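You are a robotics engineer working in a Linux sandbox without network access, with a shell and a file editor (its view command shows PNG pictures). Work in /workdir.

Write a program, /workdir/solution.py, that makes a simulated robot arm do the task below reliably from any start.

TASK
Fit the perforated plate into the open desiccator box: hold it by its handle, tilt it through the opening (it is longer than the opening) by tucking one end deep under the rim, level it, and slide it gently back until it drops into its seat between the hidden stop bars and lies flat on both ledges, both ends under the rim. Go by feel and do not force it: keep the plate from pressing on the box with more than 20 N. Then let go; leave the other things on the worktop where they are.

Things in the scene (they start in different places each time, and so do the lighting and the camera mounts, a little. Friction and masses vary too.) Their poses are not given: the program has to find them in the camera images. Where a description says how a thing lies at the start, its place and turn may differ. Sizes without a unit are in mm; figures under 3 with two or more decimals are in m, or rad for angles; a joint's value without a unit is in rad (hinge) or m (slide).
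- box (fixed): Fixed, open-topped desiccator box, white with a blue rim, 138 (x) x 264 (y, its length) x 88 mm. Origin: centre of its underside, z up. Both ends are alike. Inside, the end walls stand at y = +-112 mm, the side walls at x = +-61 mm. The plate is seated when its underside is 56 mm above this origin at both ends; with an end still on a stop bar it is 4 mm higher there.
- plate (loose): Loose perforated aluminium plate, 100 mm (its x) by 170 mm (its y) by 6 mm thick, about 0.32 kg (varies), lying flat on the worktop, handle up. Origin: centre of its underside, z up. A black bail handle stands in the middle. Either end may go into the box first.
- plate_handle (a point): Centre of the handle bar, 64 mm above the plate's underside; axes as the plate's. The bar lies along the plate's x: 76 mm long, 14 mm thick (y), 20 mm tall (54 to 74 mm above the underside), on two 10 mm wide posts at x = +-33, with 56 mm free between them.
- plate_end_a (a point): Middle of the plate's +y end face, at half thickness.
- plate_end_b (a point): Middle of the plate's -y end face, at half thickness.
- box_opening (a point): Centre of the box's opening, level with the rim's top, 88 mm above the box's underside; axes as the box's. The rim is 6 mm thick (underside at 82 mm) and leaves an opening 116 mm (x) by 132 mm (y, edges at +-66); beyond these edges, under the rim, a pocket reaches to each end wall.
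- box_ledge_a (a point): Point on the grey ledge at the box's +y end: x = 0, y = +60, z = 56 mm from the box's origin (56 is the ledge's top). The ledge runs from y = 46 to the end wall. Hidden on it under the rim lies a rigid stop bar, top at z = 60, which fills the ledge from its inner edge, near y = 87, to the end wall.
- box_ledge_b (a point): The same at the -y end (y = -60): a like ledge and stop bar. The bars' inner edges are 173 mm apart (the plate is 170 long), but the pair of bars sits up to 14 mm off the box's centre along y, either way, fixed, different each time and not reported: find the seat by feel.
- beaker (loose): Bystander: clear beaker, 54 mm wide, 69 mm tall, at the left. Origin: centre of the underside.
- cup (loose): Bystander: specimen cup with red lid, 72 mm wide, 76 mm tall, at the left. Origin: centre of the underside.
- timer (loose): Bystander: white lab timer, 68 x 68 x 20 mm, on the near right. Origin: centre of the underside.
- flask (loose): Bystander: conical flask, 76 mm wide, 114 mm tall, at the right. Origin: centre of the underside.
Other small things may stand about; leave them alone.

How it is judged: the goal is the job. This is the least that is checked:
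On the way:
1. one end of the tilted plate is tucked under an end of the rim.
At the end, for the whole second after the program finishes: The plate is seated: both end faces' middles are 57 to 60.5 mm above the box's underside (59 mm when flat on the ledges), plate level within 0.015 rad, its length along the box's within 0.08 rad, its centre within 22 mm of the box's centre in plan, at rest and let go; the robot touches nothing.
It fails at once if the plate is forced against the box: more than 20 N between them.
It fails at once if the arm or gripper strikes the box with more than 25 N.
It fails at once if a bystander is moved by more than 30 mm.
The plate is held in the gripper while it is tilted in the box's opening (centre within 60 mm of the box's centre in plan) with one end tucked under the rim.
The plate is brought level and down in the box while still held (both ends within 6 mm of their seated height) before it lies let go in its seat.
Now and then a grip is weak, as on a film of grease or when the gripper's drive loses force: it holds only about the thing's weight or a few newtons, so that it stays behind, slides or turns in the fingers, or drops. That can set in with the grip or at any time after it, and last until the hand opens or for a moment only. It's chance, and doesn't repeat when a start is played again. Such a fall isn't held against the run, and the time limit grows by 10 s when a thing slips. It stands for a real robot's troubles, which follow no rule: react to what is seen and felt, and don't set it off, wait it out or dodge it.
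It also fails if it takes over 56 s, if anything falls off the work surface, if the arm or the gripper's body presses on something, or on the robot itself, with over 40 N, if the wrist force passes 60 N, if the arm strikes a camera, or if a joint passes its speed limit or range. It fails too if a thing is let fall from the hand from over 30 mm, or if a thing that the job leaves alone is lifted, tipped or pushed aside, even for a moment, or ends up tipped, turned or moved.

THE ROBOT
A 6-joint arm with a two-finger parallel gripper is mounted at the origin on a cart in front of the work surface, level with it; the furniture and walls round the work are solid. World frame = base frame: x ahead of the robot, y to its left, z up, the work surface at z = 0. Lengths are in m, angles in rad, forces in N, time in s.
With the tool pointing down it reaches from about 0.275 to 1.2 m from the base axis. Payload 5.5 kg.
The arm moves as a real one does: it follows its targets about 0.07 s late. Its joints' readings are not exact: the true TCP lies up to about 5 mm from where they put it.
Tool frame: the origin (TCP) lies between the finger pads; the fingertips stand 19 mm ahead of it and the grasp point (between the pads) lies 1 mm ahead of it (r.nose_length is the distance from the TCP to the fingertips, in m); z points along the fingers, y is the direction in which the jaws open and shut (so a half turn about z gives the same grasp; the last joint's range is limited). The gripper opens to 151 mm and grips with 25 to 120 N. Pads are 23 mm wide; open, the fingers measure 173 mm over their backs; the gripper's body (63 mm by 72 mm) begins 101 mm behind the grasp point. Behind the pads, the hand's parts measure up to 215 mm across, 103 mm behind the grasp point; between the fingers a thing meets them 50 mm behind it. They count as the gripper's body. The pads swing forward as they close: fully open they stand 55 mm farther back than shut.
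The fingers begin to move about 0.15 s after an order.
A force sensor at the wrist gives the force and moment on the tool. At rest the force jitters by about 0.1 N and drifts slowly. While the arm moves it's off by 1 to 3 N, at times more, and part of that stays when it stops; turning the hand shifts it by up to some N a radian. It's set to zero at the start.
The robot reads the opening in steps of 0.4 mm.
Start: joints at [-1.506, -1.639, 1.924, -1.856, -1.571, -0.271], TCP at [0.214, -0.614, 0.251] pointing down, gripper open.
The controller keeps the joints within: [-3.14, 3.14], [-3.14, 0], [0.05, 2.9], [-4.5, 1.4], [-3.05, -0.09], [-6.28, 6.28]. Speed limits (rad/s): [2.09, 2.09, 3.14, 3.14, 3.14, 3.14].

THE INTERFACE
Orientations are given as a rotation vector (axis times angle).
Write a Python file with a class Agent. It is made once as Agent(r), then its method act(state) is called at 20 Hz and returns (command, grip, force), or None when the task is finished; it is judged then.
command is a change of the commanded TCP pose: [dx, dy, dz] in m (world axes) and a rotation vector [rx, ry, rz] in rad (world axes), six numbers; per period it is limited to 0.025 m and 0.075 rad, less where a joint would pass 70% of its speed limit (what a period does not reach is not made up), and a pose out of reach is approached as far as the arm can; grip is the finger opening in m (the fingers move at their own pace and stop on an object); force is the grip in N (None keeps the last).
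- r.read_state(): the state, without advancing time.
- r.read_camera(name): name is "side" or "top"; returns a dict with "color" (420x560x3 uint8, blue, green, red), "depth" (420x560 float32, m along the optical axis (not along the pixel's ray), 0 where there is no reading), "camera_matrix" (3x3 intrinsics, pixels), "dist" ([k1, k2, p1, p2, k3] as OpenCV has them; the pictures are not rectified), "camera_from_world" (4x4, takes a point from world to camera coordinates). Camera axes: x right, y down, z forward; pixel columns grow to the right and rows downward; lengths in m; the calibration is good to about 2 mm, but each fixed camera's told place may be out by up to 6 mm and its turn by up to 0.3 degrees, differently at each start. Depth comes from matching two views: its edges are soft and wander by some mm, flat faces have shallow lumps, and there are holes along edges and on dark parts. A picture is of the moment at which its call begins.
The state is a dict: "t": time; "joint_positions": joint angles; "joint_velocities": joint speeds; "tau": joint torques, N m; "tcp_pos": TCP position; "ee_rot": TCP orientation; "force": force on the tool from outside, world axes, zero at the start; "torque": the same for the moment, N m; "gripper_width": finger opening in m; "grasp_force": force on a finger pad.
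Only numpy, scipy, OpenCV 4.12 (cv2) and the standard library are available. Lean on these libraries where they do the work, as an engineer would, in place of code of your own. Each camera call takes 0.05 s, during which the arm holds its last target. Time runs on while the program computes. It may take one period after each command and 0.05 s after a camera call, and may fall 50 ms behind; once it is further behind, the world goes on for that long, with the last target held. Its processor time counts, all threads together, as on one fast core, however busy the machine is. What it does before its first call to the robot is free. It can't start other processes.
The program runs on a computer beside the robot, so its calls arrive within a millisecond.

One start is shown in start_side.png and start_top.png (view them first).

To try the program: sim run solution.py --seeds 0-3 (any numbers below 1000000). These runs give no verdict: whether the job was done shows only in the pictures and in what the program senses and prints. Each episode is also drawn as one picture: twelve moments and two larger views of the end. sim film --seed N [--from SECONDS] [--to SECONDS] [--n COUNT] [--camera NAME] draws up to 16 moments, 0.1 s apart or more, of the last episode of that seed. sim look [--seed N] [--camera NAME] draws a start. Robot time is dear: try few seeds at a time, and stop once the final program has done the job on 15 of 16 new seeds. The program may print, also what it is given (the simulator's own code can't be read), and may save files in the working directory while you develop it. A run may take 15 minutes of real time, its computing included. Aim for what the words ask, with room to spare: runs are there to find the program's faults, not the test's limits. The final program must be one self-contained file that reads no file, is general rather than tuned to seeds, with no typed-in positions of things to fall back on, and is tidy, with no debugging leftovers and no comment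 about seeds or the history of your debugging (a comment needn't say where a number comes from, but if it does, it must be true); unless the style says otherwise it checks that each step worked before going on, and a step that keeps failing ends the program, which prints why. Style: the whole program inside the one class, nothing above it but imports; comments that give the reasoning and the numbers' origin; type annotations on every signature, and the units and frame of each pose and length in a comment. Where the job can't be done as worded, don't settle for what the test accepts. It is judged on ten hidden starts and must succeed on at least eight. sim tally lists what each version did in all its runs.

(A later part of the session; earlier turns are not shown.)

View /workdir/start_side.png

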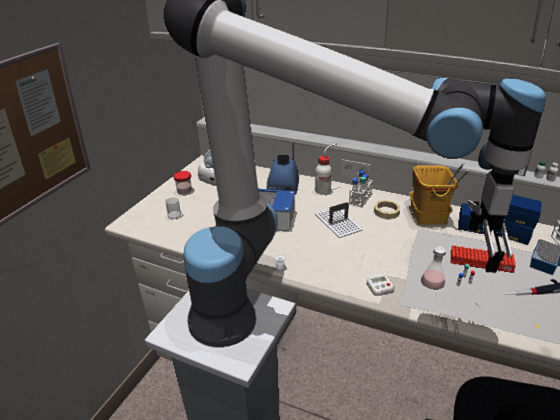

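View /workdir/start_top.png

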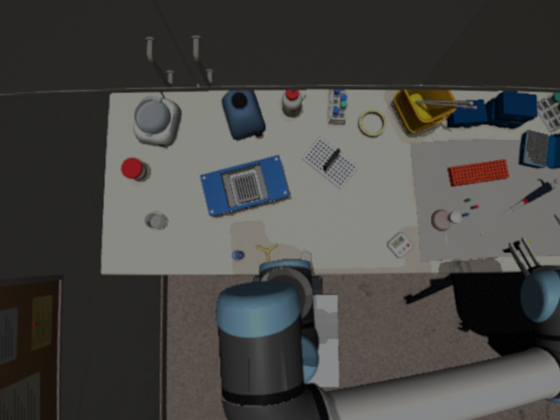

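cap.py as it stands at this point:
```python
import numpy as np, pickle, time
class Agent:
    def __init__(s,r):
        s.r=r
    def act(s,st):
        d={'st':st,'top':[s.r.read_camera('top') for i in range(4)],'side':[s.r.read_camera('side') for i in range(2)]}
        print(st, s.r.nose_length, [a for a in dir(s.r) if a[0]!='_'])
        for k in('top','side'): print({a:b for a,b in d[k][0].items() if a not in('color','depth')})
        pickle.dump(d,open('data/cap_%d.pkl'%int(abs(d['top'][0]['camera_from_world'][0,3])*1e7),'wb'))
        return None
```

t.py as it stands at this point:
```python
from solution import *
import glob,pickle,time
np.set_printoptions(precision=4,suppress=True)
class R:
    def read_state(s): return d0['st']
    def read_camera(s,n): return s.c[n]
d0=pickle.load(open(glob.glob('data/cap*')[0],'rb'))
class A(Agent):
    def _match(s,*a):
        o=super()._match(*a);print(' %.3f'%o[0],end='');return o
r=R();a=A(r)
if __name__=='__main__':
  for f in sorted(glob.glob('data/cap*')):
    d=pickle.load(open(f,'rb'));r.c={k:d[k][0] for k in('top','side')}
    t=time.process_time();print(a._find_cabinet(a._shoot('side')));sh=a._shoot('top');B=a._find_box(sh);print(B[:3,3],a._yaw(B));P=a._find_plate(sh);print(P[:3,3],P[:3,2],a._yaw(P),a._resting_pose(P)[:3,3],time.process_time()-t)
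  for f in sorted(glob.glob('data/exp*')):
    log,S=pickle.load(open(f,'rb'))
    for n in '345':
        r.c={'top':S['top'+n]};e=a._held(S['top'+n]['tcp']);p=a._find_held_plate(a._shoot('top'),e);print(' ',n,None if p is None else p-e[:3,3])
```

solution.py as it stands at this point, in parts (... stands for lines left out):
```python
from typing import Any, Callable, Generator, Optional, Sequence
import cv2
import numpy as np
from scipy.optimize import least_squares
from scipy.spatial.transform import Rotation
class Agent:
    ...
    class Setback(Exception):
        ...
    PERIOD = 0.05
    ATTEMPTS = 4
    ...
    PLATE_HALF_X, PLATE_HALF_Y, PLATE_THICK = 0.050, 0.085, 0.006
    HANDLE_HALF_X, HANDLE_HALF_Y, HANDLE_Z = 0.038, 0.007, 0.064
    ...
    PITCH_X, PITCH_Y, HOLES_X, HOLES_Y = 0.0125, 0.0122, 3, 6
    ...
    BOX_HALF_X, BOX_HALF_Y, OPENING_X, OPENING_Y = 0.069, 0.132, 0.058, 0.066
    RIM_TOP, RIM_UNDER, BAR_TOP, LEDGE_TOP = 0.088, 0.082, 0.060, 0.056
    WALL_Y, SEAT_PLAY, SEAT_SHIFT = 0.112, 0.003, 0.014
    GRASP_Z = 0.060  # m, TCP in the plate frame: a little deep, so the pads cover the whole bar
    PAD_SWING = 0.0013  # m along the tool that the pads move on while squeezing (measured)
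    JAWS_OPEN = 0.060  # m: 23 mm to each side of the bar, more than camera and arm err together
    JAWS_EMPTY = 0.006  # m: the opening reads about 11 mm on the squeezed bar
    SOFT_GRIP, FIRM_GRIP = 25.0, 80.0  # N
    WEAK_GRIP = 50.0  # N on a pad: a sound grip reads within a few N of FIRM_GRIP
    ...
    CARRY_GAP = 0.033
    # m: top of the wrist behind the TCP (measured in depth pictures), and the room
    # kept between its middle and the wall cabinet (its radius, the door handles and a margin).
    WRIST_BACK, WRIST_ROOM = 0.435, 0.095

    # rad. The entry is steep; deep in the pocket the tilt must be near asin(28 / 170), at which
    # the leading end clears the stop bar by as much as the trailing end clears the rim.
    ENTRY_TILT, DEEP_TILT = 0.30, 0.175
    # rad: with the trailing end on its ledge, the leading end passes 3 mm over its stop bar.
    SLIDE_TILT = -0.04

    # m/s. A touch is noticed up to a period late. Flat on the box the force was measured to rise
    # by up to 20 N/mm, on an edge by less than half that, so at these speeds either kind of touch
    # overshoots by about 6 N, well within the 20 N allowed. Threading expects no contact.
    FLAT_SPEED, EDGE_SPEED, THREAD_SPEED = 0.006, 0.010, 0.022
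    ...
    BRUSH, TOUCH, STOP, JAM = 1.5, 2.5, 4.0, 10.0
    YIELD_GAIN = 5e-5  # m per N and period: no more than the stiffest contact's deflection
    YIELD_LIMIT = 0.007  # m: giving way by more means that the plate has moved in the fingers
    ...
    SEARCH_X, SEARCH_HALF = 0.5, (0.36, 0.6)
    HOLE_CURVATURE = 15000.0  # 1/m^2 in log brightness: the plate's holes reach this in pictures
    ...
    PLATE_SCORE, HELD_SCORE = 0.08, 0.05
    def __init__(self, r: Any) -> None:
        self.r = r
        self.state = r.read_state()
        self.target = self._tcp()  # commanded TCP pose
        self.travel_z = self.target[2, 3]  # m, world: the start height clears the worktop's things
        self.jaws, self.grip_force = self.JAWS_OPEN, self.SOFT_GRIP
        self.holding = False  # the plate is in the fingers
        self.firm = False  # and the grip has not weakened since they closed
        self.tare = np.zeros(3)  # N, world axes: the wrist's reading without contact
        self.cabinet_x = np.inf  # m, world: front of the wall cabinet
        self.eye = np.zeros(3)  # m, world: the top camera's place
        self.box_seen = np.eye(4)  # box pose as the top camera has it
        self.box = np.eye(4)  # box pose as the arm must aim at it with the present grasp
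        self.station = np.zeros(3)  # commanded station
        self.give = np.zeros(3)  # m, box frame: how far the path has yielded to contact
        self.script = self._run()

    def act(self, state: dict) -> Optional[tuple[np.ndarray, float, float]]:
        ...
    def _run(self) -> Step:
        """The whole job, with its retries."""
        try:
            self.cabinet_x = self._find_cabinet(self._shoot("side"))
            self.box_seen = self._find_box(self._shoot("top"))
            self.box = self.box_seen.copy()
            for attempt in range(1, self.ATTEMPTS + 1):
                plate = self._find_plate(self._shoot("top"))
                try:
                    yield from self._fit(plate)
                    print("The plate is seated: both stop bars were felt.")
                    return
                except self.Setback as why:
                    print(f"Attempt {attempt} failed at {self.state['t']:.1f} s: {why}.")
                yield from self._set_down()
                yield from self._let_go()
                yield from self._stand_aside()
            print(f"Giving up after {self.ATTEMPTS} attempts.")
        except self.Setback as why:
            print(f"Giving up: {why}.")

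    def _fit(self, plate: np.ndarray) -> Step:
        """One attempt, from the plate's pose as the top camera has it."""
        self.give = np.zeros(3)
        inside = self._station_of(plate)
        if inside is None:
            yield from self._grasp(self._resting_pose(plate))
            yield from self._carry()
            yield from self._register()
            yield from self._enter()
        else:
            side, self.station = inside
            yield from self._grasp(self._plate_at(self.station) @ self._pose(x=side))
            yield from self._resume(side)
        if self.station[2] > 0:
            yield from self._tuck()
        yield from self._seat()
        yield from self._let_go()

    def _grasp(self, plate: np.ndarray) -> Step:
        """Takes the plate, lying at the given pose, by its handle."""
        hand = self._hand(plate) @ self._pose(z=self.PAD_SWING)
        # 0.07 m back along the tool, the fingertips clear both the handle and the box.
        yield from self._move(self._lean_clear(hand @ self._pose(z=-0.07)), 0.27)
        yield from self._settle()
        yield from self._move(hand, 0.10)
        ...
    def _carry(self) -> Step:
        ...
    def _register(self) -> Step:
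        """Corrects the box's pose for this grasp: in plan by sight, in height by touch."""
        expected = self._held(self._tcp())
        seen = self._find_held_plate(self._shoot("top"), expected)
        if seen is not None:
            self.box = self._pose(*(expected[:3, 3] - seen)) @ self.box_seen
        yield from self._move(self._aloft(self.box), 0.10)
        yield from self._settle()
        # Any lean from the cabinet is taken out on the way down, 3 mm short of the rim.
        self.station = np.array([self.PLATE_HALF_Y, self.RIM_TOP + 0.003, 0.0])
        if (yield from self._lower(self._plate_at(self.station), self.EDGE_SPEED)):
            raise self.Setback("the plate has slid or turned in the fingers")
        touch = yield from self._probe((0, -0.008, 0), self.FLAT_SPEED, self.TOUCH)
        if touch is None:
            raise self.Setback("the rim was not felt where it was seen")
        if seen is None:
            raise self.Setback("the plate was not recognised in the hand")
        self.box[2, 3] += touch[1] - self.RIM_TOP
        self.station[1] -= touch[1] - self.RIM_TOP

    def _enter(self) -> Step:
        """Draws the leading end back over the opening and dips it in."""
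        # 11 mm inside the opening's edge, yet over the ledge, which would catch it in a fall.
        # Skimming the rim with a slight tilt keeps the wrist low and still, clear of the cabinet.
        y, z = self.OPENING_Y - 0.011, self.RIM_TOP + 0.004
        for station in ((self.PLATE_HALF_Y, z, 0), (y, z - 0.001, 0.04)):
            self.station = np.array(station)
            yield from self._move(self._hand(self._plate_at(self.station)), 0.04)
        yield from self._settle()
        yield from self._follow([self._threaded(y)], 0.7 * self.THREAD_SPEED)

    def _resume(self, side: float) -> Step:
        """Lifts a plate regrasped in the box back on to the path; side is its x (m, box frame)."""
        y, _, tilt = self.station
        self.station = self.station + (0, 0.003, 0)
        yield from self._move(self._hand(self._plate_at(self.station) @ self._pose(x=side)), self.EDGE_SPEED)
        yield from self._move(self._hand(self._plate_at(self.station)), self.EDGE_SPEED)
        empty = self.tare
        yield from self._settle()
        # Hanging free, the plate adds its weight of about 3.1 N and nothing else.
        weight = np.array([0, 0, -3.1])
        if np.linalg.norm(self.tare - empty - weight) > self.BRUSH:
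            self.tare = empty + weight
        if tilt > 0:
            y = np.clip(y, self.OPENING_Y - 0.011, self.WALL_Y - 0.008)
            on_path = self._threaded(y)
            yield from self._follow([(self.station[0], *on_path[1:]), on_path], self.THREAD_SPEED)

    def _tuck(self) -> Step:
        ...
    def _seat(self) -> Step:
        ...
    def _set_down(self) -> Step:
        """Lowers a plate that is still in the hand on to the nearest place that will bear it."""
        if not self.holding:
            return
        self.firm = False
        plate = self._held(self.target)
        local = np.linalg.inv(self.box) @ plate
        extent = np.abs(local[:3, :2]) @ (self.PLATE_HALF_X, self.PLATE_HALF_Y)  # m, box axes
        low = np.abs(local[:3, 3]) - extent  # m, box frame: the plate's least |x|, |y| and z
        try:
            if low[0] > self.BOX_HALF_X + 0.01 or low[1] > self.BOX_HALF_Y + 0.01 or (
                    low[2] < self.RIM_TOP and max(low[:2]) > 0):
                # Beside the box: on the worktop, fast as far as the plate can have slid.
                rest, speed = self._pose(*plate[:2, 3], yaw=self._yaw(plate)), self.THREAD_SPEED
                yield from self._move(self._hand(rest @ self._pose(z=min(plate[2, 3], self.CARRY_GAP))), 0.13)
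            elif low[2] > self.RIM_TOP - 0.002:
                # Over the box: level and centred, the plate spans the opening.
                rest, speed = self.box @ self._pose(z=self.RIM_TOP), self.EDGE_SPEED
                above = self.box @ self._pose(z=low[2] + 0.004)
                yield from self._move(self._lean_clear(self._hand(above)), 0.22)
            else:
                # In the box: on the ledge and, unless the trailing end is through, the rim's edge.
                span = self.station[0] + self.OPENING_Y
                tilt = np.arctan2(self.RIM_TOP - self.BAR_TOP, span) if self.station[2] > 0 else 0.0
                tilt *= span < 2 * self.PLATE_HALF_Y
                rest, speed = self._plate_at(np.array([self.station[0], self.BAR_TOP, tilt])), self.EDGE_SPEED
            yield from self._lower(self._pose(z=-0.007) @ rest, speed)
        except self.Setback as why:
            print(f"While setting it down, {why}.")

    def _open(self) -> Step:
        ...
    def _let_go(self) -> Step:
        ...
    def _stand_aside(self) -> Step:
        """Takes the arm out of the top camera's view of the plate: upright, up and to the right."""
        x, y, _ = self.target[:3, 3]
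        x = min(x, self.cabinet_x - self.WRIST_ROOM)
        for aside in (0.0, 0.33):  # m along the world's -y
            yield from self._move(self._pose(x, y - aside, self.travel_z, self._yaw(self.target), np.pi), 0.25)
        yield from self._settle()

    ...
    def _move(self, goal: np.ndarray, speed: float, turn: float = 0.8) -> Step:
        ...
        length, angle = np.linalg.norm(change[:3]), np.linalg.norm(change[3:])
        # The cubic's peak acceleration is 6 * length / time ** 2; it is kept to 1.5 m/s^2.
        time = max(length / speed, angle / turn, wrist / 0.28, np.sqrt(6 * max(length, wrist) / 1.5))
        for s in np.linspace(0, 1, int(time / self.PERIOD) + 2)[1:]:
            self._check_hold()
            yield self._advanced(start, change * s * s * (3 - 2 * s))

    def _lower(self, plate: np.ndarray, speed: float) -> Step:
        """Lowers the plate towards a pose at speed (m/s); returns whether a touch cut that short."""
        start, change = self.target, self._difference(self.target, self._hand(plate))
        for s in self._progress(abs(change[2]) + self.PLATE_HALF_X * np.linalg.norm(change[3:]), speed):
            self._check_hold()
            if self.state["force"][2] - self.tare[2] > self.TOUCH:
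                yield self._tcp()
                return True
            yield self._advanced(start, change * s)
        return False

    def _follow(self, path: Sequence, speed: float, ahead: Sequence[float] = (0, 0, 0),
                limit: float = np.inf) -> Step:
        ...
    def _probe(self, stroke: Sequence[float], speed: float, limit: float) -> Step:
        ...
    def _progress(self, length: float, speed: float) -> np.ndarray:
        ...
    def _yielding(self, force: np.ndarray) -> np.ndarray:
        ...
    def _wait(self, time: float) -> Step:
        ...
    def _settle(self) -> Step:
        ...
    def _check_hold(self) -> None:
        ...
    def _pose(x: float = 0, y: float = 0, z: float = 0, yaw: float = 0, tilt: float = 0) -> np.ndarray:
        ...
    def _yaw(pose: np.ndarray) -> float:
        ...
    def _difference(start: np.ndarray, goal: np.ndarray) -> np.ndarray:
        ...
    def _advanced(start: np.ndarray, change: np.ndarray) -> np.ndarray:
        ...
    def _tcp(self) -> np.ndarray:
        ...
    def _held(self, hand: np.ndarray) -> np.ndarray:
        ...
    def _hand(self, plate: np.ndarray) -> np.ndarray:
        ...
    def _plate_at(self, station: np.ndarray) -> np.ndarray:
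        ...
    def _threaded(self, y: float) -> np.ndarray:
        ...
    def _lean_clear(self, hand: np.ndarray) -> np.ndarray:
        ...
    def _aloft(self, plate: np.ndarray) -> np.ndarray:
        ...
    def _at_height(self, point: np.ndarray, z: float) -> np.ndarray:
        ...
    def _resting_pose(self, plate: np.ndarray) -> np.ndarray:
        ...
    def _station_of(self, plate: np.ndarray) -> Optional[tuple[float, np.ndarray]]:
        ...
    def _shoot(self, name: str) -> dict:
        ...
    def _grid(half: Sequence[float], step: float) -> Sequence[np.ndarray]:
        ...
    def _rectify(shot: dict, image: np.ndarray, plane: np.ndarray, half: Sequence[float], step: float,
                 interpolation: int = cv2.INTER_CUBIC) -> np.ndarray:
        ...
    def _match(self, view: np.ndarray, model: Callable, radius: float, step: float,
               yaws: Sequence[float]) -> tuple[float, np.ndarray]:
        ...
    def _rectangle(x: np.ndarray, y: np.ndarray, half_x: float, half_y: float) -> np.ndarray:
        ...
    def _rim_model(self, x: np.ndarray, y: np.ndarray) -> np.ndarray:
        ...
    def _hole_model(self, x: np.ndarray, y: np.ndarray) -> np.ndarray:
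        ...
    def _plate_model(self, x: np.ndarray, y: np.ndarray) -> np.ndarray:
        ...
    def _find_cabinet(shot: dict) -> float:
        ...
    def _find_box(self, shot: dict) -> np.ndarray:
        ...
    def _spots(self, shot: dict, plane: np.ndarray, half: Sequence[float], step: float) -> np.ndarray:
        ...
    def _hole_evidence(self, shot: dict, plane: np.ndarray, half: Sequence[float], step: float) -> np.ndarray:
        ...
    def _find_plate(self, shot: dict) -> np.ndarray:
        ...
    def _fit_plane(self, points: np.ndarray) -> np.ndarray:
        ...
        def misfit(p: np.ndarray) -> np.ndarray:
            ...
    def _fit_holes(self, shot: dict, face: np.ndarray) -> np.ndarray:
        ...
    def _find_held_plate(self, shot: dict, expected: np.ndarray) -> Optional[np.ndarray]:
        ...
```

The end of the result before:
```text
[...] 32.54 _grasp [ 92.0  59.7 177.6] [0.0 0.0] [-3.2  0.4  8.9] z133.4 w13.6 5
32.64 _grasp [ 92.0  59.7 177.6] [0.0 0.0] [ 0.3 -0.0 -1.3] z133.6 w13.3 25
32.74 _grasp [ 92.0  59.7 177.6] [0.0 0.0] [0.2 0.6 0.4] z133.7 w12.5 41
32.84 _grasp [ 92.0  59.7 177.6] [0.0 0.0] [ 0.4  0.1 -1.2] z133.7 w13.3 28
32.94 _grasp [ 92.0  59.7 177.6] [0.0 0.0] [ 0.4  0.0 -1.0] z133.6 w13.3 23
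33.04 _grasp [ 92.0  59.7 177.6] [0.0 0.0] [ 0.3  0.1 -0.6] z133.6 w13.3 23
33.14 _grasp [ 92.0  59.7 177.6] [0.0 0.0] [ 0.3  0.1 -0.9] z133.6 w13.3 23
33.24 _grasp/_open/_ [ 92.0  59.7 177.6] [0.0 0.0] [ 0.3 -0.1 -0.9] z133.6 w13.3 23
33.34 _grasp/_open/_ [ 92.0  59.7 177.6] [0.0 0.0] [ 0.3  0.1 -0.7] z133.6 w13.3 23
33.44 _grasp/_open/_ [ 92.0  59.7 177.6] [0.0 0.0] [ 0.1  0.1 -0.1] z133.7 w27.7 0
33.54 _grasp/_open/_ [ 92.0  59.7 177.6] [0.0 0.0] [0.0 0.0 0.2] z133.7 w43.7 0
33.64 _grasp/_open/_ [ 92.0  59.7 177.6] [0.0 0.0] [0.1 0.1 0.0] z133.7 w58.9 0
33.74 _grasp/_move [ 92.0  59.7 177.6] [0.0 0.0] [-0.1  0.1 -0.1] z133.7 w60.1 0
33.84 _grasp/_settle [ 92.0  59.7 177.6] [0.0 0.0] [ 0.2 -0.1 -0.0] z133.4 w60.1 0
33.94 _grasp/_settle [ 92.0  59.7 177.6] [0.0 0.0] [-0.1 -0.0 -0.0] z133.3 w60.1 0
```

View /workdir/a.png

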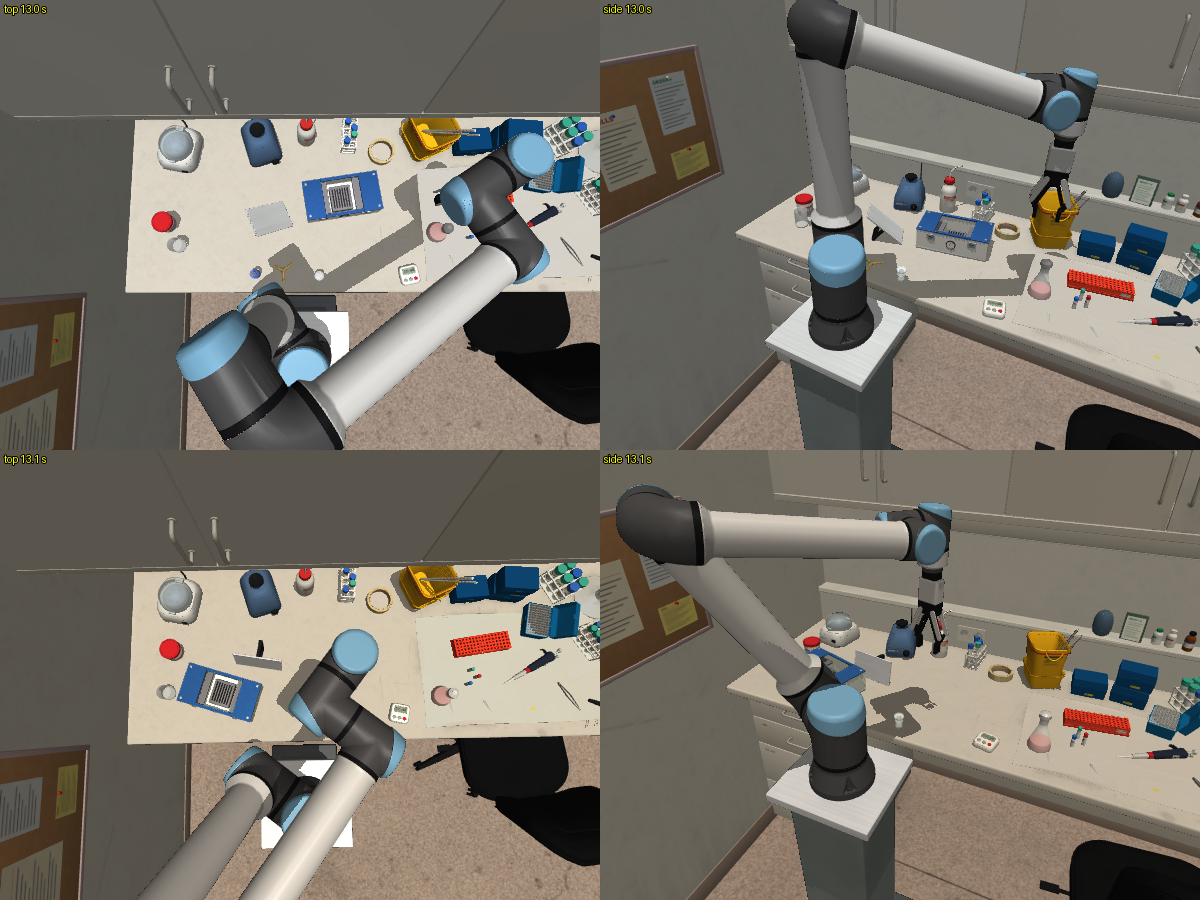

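```bash
cd /workdir; python3 - <<'E'
s=open('solution.py').read()
def rep(a,b):
    global s
    assert s.count(a)==1,(s.count(a),a);s=s.replace(a,b)
rep('''                plate = self._find_plate(self._shoot("top"))
                try:
                    yield from self._fit(plate)
''','''                try:
                    yield from self._fit(self._find_plate(self._shoot("top")))
''')
rep("self.travel_z = self.target[2, 3]  # m, world: the start height clears the worktop's things","self.home = self.target[:3, 3]  # m, world: out of the top view and above the worktop's things")
rep('''            yield from self._move(self._pose(x, y - aside, self.travel_z, self._yaw(self.target), np.pi), 0.25)
''','''            upright = self._pose(x, max(y - aside, self.home[1]), self.home[2], self._yaw(self.target), np.pi)
            yield from self._move(upright, 0.25)
''')
rep("rest, speed = self._pose(*plate[:2, 3], yaw=self._yaw(plate)), self.THREAD_SPEED","rest = self._pose(*plate[:2, 3], yaw=self._yaw(plate))")
rep("rest, speed = self.box @ self._pose(z=self.RIM_TOP), self.EDGE_SPEED","rest = self.box @ self._pose(z=self.RIM_TOP)")
rep('''                tilt = np.arctan2(self.RIM_TOP - self.BAR_TOP, span) if self.station[2] > 0 else 0.0
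                tilt *= span < 2 * self.PLATE_HALF_Y
                rest, speed = self._plate_at(np.array([self.station[0], self.BAR_TOP, tilt])), self.EDGE_SPEED
            yield from self._lower(self._pose(z=-0.007) @ rest, speed)
''','''                through = self.station[2] <= 0 or span > 2 * self.PLATE_HALF_Y
                tilt = 0.0 if through else np.arctan2(self.RIM_TOP - self.BAR_TOP, span)
                rest = self._plate_at(np.array([self.station[0], self.BAR_TOP, tilt]))
            # Aiming 7 mm too low leaves it to the touch to end the move.
            yield from self._lower(self._pose(z=-0.007) @ rest)
''')
rep('''        try:
            if low[0] > self.BOX_HALF_X + 0.01 or low[1] > self.BOX_HALF_Y + 0.01 or (
                    low[2] < self.RIM_TOP and max(low[:2]) > 0):
''','''        clear = low[0] > self.BOX_HALF_X + 0.01 or low[1] > self.BOX_HALF_Y + 0.01
        still_rising = low[2] < self.RIM_TOP and max(low[:2]) > 0
        try:
            if clear or still_rising:
''')
rep("self._lower(self._plate_at(self.station), self.EDGE_SPEED)","self._lower(self._plate_at(self.station))")
rep('''plate: np.ndarray, speed: float) -> Step:
        """Lowers the plate towards a pose at speed (m/s); returns''','''plate: np.ndarray) -> Step:
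        """Lowers the plate slowly towards a pose; returns''')
rep("np.linalg.norm(change[3:]), speed):","np.linalg.norm(change[3:]), self.EDGE_SPEED):")
rep("    # rad: with the trailing","    # m, box frame: the leading end dips in 11 mm short of the rim, over the ledge in case it falls.\n    ENTRY_Y = 0.055\n    # rad: with the trailing")
rep("        # 11 mm inside the opening's edge, yet over the ledge, which would catch it in a fall.\n","")
s=s.replace("self.OPENING_Y - 0.011","self.ENTRY_Y")
open('solution.py','w').write(s)
import pickle,numpy as np
for k in(69490,106876,364818):
    log,_=pickle.load(open('data/run_%d.pkl'%k,'rb'))
    L=[l for l in log if l[0].startswith(('_register/_low','_register/_pro','_enter'))]
    print(k,max(abs(l[2][0,3]-l[1]['tcp_pos'][0]) for l in L),np.abs(np.diff([l[1]['tau'] for l in L],axis=0)).max(0).round(1))
E
sed -n 1,290p solution.py; awk 'length>118' solution.py; sim run solution.py --seeds 2000-2007
```

```text
69490 0.0005082959341666804 [3.3 5.4 3.3 0.5 0.4 0.3]
106876 0.0022037324952168813 [3.  5.3 3.  0.5 0.4 0.3]
364818 0.0004777143898689329 [6.2 4.8 5.6 0.8 0.8 0.7]
from typing import Any, Callable, Generator, Optional, Sequence

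import cv2
import numpy as np
from scipy.optimize import least_squares
from scipy.spatial.transform import Rotation


class Agent:
    """Fits the perforated plate into the desiccator box.

    The top camera finds box and plate. A second picture, of the plate in the hand, and a touch
    on the rim cancel the errors of camera, arm and grasp. The rest goes by feel: tuck the leading
    end in as far as the end wall, level, slide back to the far stop bar, lay the plate down and
    feel for the near bar. After any setback the hand lets go, looks again and carries on from
    wherever the plate lies.

    Units are m, rad, N and s throughout. Poses are 4x4 matrices, in the world frame unless said
    otherwise. The box frame is the task's, turned so that the plate is tucked in at its +y end.
    A "station" (y, z, tilt) places the plate in the box frame: y and z are those of the lower
    edge of its leading end, and tilt is how far that end points down.
    Steps are generators that yield the commanded TCP pose once per control period.
    """

    class Setback(Exception):
        """A step did not work; the message says why."""

    Step = Generator[np.ndarray, None, Any]

    PERIOD = 0.05
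    ATTEMPTS = 4

    # Plate frame, m, from the task's description.
    PLATE_HALF_X, PLATE_HALF_Y, PLATE_THICK = 0.050, 0.085, 0.006
    HANDLE_HALF_X, HANDLE_HALF_Y, HANDLE_Z = 0.038, 0.007, 0.064
    # The 7 x 13 holes: pitch (m, plate frame) and count to each side, read off top pictures.
    PITCH_X, PITCH_Y, HOLES_X, HOLES_Y = 0.0125, 0.0122, 3, 6

    # Box frame, m, from the task's description.
    BOX_HALF_X, BOX_HALF_Y, OPENING_X, OPENING_Y = 0.069, 0.132, 0.058, 0.066
    RIM_TOP, RIM_UNDER, BAR_TOP, LEDGE_TOP = 0.088, 0.082, 0.060, 0.056
    WALL_Y, SEAT_PLAY, SEAT_SHIFT = 0.112, 0.003, 0.014

    GRASP_Z = 0.060  # m, TCP in the plate frame: a little deep, so the pads cover the whole bar
    PAD_SWING = 0.0013  # m along the tool that the pads move on while squeezing (measured)
    JAWS_OPEN = 0.060  # m: 23 mm to each side of the bar, more than camera and arm err together
    JAWS_EMPTY = 0.006  # m: the opening reads about 11 mm on the squeezed bar
    SOFT_GRIP, FIRM_GRIP = 25.0, 80.0  # N
    WEAK_GRIP = 50.0  # N on a pad: a sound grip reads within a few N of FIRM_GRIP
    # m above the rim when carrying: the bar can slide 33 mm down the pads before it is lost.
    CARRY_GAP = 0.033
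    # m: top of the wrist behind the TCP (measured in depth pictures), and the room
    # kept between its middle and the wall cabinet (its radius, the door handles and a margin).
    WRIST_BACK, WRIST_ROOM = 0.435, 0.095

    # rad. The entry is steep; deep in the pocket the tilt must be near asin(28 / 170), at which
    # the leading end clears the stop bar by as much as the trailing end clears the rim.
    ENTRY_TILT, DEEP_TILT = 0.30, 0.175
    # m, box frame: the leading end dips in 11 mm short of the rim, over the ledge in case it falls.
    ENTRY_Y = 0.055
    # rad: with the trailing end on its ledge, the leading end passes 3 mm over its stop bar.
    SLIDE_TILT = -0.04

    # m/s. A touch is noticed up to a period late. Flat on the box the force was measured to rise
    # by up to 20 N/mm, on an edge by less than half that, so at these speeds either kind of touch
    # overshoots by about 6 N, well within the 20 N allowed. Threading expects no contact.
    FLAT_SPEED, EDGE_SPEED, THREAD_SPEED = 0.006, 0.010, 0.022
    # N: contact that is put up with (above the sensor's noise in slow motion), that counts as a
    # touch, that counts as a stop while sliding with friction, and that ends a step.
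    BRUSH, TOUCH, STOP, JAM = 1.5, 2.5, 4.0, 10.0
    YIELD_GAIN = 5e-5  # m per N and period: no more than the stiffest contact's deflection
    YIELD_LIMIT = 0.007  # m: giving way by more means that the plate has moved in the fingers

    # m, world: middle (x) and half sizes of the area searched, the worktop ahead of the robot.
    SEARCH_X, SEARCH_HALF = 0.5, (0.36, 0.6)
    HOLE_CURVATURE = 15000.0  # 1/m^2 in log brightness: the plate's holes reach this in pictures
    # Least match scores: under half of what a loose plate and a half-hidden, held one reach.
    PLATE_SCORE, HELD_SCORE = 0.08, 0.05

    def __init__(self, r: Any) -> None:
        self.r = r
        self.state = r.read_state()
        self.target = self._tcp()  # commanded TCP pose
        self.home = self.target[:3, 3]  # m, world: out of the top view and above the worktop's things
        self.jaws, self.grip_force = self.JAWS_OPEN, self.SOFT_GRIP
        self.holding = False  # the plate is in the fingers
        self.firm = False  # and the grip has not weakened since they closed
        self.tare = np.zeros(3)  # N, world axes: the wrist's reading without contact
        self.cabinet_x = np.inf  # m, world: front of the wall cabinet
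        self.eye = np.zeros(3)  # m, world: the top camera's place
        self.box_seen = np.eye(4)  # box pose as the top camera has it
        self.box = np.eye(4)  # box pose as the arm must aim at it with the present grasp
        self.station = np.zeros(3)  # commanded station
        self.give = np.zeros(3)  # m, box frame: how far the path has yielded to contact
        self.script = self._run()

    def act(self, state: dict) -> Optional[tuple[np.ndarray, float, float]]:
        """Advances the job by one period."""
        self.state = state
        goal = next(self.script, None)
        if goal is None:
            return None
        command = self._difference(self.target, goal)
        self.target = goal
        return command, self.jaws, self.grip_force

    # ------------------------------------------------------------------ the job

    def _run(self) -> Step:
        """The whole job, with its retries."""
        try:
            self.cabinet_x = self._find_cabinet(self._shoot("side"))
            self.box_seen = self._find_box(self._shoot("top"))
            self.box = self.box_seen.copy()
            for attempt in range(1, self.ATTEMPTS + 1):
                try:
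                    yield from self._fit(self._find_plate(self._shoot("top")))
                    print("The plate is seated: both stop bars were felt.")
                    return
                except self.Setback as why:
                    print(f"Attempt {attempt} failed at {self.state['t']:.1f} s: {why}.")
                yield from self._set_down()
                yield from self._let_go()
                yield from self._stand_aside()
            print(f"Giving up after {self.ATTEMPTS} attempts.")
        except self.Setback as why:
            print(f"Giving up: {why}.")

    def _fit(self, plate: np.ndarray) -> Step:
        """One attempt, from the plate's pose as the top camera has it."""
        self.give = np.zeros(3)
        inside = self._station_of(plate)
        if inside is None:
            yield from self._grasp(self._resting_pose(plate))
            yield from self._carry()
            yield from self._register()
            yield from self._enter()
        else:
            side, self.station = inside
            yield from self._grasp(self._plate_at(self.station) @ self._pose(x=side))
            yield from self._resume(side)
        if self.station[2] > 0:
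            yield from self._tuck()
        yield from self._seat()
        yield from self._let_go()

    def _grasp(self, plate: np.ndarray) -> Step:
        """Takes the plate, lying at the given pose, by its handle."""
        hand = self._hand(plate) @ self._pose(z=self.PAD_SWING)
        # 0.07 m back along the tool, the fingertips clear both the handle and the box.
        yield from self._move(self._lean_clear(hand @ self._pose(z=-0.07)), 0.27)
        yield from self._settle()
        yield from self._move(hand, 0.10)
        for _ in range(self.ATTEMPTS):
            yield from self._settle()
            if np.linalg.norm(self.tare) > self.JAM:
                raise self.Setback("the open fingers met something")
            # The pads swing forward as they close: close softly and give way, then tighten.
            self.jaws = 0.0
            for time in np.arange(0, 1.1, self.PERIOD):
                self.grip_force = float(np.interp(time, (0.5, 0.85), (self.SOFT_GRIP, self.FIRM_GRIP)))
                yield self._pose(*self._yielding(self.state["force"] - self.tare)) @ self.target
            if not self.JAWS_EMPTY < self.state["gripper_width"] < 2.5 * self.HANDLE_HALF_Y:
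                raise self.Setback("the fingers did not close on the handle")
            if self.state["grasp_force"] > self.WEAK_GRIP:
                self.holding = self.firm = True
                return
            print(f"The grip is weak at {self.state['t']:.1f} s: gripping again.")
            yield from self._open()
            yield from self._move(hand, self.EDGE_SPEED)
        raise self.Setback("the grip stays weak")

    def _carry(self) -> Step:
        """Lifts the plate and brings it over the box, in sight of the top camera."""
        plate = self._held(self.target)
        level = self._pose(*plate[:3, 3], yaw=self._yaw(plate))
        yield from self._move(self._aloft(level), 0.13)
        # The forearm runs to the right of the hand, so a lean to the right bares half the plate.
        shown = self.box.copy()
        shown[:3, :3] = self._pose(tilt=self.ENTRY_TILT)[:3, :3] @ shown[:3, :3]
        yield from self._move(self._aloft(shown), 0.22)
        yield from self._settle()

    def _register(self) -> Step:
        """Corrects the box's pose for this grasp: in plan by sight, in height by touch."""
        expected = self._held(self._tcp())
        seen = self._find_held_plate(self._shoot("top"), expected)
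        if seen is not None:
            self.box = self._pose(*(expected[:3, 3] - seen)) @ self.box_seen
        yield from self._move(self._aloft(self.box), 0.10)
        yield from self._settle()
        # Any lean from the cabinet is taken out on the way down, 3 mm short of the rim.
        self.station = np.array([self.PLATE_HALF_Y, self.RIM_TOP + 0.003, 0.0])
        if (yield from self._lower(self._plate_at(self.station))):
            raise self.Setback("the plate has slid or turned in the fingers")
        touch = yield from self._probe((0, -0.008, 0), self.FLAT_SPEED, self.TOUCH)
        if touch is None:
            raise self.Setback("the rim was not felt where it was seen")
        if seen is None:
            raise self.Setback("the plate was not recognised in the hand")
        self.box[2, 3] += touch[1] - self.RIM_TOP
        self.station[1] -= touch[1] - self.RIM_TOP

    def _enter(self) -> Step:
        """Draws the leading end back over the opening and dips it in."""
        # Skimming the rim with a slight tilt keeps the wrist low and still, clear of the cabinet.
        y, z = self.ENTRY_Y, self.RIM_TOP + 0.004
        for station in ((self.PLATE_HALF_Y, z, 0), (y, z - 0.001, 0.04)):
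            self.station = np.array(station)
            yield from self._move(self._hand(self._plate_at(self.station)), 0.04)
        yield from self._settle()
        yield from self._follow([self._threaded(y)], 0.7 * self.THREAD_SPEED)

    def _resume(self, side: float) -> Step:
        """Lifts a plate regrasped in the box back on to the path; side is its x (m, box frame)."""
        y, _, tilt = self.station
        self.station = self.station + (0, 0.003, 0)
        yield from self._move(self._hand(self._plate_at(self.station) @ self._pose(x=side)), self.EDGE_SPEED)
        yield from self._move(self._hand(self._plate_at(self.station)), self.EDGE_SPEED)
        empty = self.tare
        yield from self._settle()
        # Hanging free, the plate adds its weight of about 3.1 N and nothing else.
        weight = np.array([0, 0, -3.1])
        if np.linalg.norm(self.tare - empty - weight) > self.BRUSH:
            self.tare = empty + weight
        if tilt > 0:
            y = np.clip(y, self.ENTRY_Y, self.WALL_Y - 0.008)
            on_path = self._threaded(y)
            yield from self._follow([(self.station[0], *on_path[1:]), on_path], self.THREAD_SPEED)

    def _tuck(self) -> Step:
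        """Threads the leading end under the rim up to the end wall and levels the plate."""
        near_wall = self.WALL_Y - 0.007
        path = [self._threaded(y) for y in np.linspace(self.station[0], near_wall, 12)]
        if (yield from self._follow(path, self.THREAD_SPEED, (0, 1, 0), self.STOP)):
            raise self.Setback("the leading end caught short of the end wall")
        wall = yield from self._probe((0.014, 0, 0), self.EDGE_SPEED, self.TOUCH)
        if wall is None:
            raise self.Setback("the end wall was not felt")
        # Wall to far rim edge is 178 mm, 8 more than the plate. The upper edge touched, 1 mm
        # ahead of the lower one, so 3 mm back leaves 4 mm at each end.
        y = wall[0] - 0.003
        level = (y, (self.BAR_TOP + self.RIM_UNDER - self.PLATE_THICK) / 2, 0)
        yield from self._follow([(y, *self.station[1:]), level], self.THREAD_SPEED)

    def _seat(self) -> Step:
        """Slides the level plate back into its seat and makes sure that it is in.

        The trailing end rides on its ledge, so it must meet its stop bar and cannot skip the
        seat, which has only 3 mm of play.
        """
        rise = -2 * self.PLATE_HALF_Y * np.sin(self.SLIDE_TILT)  # m, leading over trailing end
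        reach = self.SEAT_SHIFT + 0.006  # m to each side of the centre: any seat, and a margin
        y, z = max(self.station[0], self.PLATE_HALF_Y + reach), self.BAR_TOP + 0.002 + rise
        path = [(self.station[0], z - 0.002, 0), (y, z - 0.002, 0), (y, z, self.SLIDE_TILT)]
        yield from self._follow(path, self.THREAD_SPEED)
        before = self.tare
        yield from self._settle()
        if self.tare[2] - before[2] > self.TOUCH:
            raise self.Setback("the plate has sunk on to the ledges")
        ledge = yield from self._probe((0, -0.014, 0), self.EDGE_SPEED, self.TOUCH)
        if ledge is None:
            raise self.Setback("the ledge was not felt")
        far = yield from self._probe((self.PLATE_HALF_Y - reach - y, 0, 0), self.EDGE_SPEED, self.STOP)
        if far is None:
            raise self.Setback("the far stop bar was not felt")
        y = far[0] + self.SEAT_PLAY / 2
        path = [(y, *self.station[1:]), (y, self.station[1] - rise, 0)]
        yield from self._follow(path, self.EDGE_SPEED)
        # A leading end that lay on top of its bar would slide on freely.
        near = yield from self._probe((self.SEAT_PLAY + 0.002, 0, 0), self.FLAT_SPEED, self.STOP)
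        if near is None:
            raise self.Setback("the plate is not between the stop bars")
        yield from self._follow([((far[0] + near[0]) / 2, *self.station[1:])], self.EDGE_SPEED)
        yield from self._wait(0.1)

    def _set_down(self) -> Step:
        """Lowers a plate that is still in the hand on to the nearest place that will bear it."""
        if not self.holding:
            return
        self.firm = False
        plate = self._held(self.target)
        local = np.linalg.inv(self.box) @ plate
        extent = np.abs(local[:3, :2]) @ (self.PLATE_HALF_X, self.PLATE_HALF_Y)  # m, box axes
        low = np.abs(local[:3, 3]) - extent  # m, box frame: the plate's least |x|, |y| and z
        clear = low[0] > self.BOX_HALF_X + 0.01 or low[1] > self.BOX_HALF_Y + 0.01
        still_rising = low[2] < self.RIM_TOP and max(low[:2]) > 0
        try:
            if clear or still_rising:
                # Beside the box: on the worktop, fast as far as the plate can have slid.
seed 2000: ran (33.39 s, 0.54 s of it while the program computed)
  peaks (forces smoothed over 0.04 s; joint_speed as a share of its limit): {'wrist_N': 7.38, 'joint_speed': 0.44}
  printed:
    The plate is seated: both stop bars were felt.
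seed 2001: ran (30.62 s, 0.42 s of it while the program computed)
  peaks (forces smoothed over 0.04 s; joint_speed as a share of its limit): {'wrist_N': 7.57, 'joint_speed': 0.28}
  printed:
    The plate is seated: both stop bars were felt.
seed 2002: ran (30.83 s, 0.43 s of it while the program computed)
  peaks (forces smoothed over 0.04 s; joint_speed as a share of its limit): {'wrist_N': 6.69, 'joint_speed': 0.45}
  printed:
    The plate is seated: both stop bars were felt.
seed 2003: ran (30.48 s, 0.43 s of it while the program computed)
  peaks (forces smoothed over 0.04 s; joint_speed as a share of its limit): {'wrist_N': 7.41, 'joint_speed': 0.41}
  printed:
    The plate is seated: both stop bars were felt.
seed 2004: ran (31.14 s, 0.44 s of it while the program computed)
  peaks (forces smoothed over 0.04 s; joint_speed as a share of its limit): {'wrist_N': 6.51, 'joint_speed': 0.47}
  printed:
    The plate is seated: both stop bars were felt.
seed 2005: ran (33.03 s, 0.53 s of it while the program computed)
  peaks (forces smoothed over 0.04 s; joint_speed as a share of its limit): {'wrist_N': 10.52, 'joint_speed': 0.47}
  printed:
    The plate is seated: both stop bars were felt.
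seed 2006: ran (19.38 s, 1.63 s of it while the program computed)
  peaks (forces smoothed over 0.04 s; joint_speed as a share of its limit): {'wrist_N': 5.51, 'joint_speed': 0.5}
  printed:
    Attempt 1 failed at 0.0 s: the plate is not in sight, handle up.
    Attempt 2 failed at 2.7 s: the plate is not in sight, handle up.
    Attempt 3 failed at 5.1 s: the plate is not in sight, handle up.
    Attempt 4 failed at 14.6 s: the plate slipped out of the fingers.
    Giving up after 4 attempts.
seed 2007: ran (31.52 s, 0.42 s of it while the program computed)
  peaks (forces smoothed over 0.04 s; joint_speed as a share of its limit): {'wrist_N': 7.31, 'joint_speed': 0.32}
  printed:
    The plate is seated: both stop bars were felt.
seed 2000 drawn, picture: /workdir/pics/film_30_2000.png
seed 2001 drawn, picture: /workdir/pics/film_30_2001.png
seed 2002 drawn, picture: /workdir/pics/film_30_2002.png
seed 2003 drawn, picture: /workdir/pics/film_30_2003.png
seed 2004 drawn, picture: /workdir/pics/film_30_2004.png
seed 2005 drawn, picture: /workdir/pics/film_30_2005.png
seed 2006 drawn, picture: /workdir/pics/film_30_2006.png
seed 2007 drawn, picture: /workdir/pics/film_30_2007.png
8 run
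```

```bash
cd /workdir; sim run cap.py --seeds 2006 | head -1; f=$(ls -t data/cap* | head -1); echo $f; cat > t2.py <<'E'
from t import *
import sys
d=pickle.load(open(sys.argv[1],'rb'));r.c={k:d[k][0] for k in('top','side')}
o=[]
fp=a._fit_plane
def f(p):
    T=fp(p);print('\n',len(p),T[:3,3],T[:3,2],end='');return T
a._fit_plane=f
sh=a._shoot('top')
try:print(a._find_plate(sh))
except Exception as e:print(e)
g=a._pose(a.SEARCH_X)
cv2.imwrite('a.png',np.hstack([a._rectify(sh,sh['color'],g,a.SEARCH_HALF,.00125)[:960],cv2.resize(cv2.cvtColor(255*a._spots(sh,g,a.SEARCH_HALF,.0025),8),None,fx=2,fy=2)[:960]]).clip(0,255).astype('u1'))
E
python3 t2.py $f
```

View /workdir/a.png

View /workdir/pics/film_30_2006.png

```text
seed 2006: ran (1.6 s)
data/cap_249806.pkl

 67 [ 0.5543 -0.5607  0.023 ] [0.0291 0.2073 0.9778] 0.014
 93 [0.4459 0.2639 0.0072] [ 0.0009 -0.019   0.9998] 0.078
 85 [0.5249 0.2783 0.0085] [0.0064 0.0368 0.9993] 0.059the plate is not in sight, handle up
```

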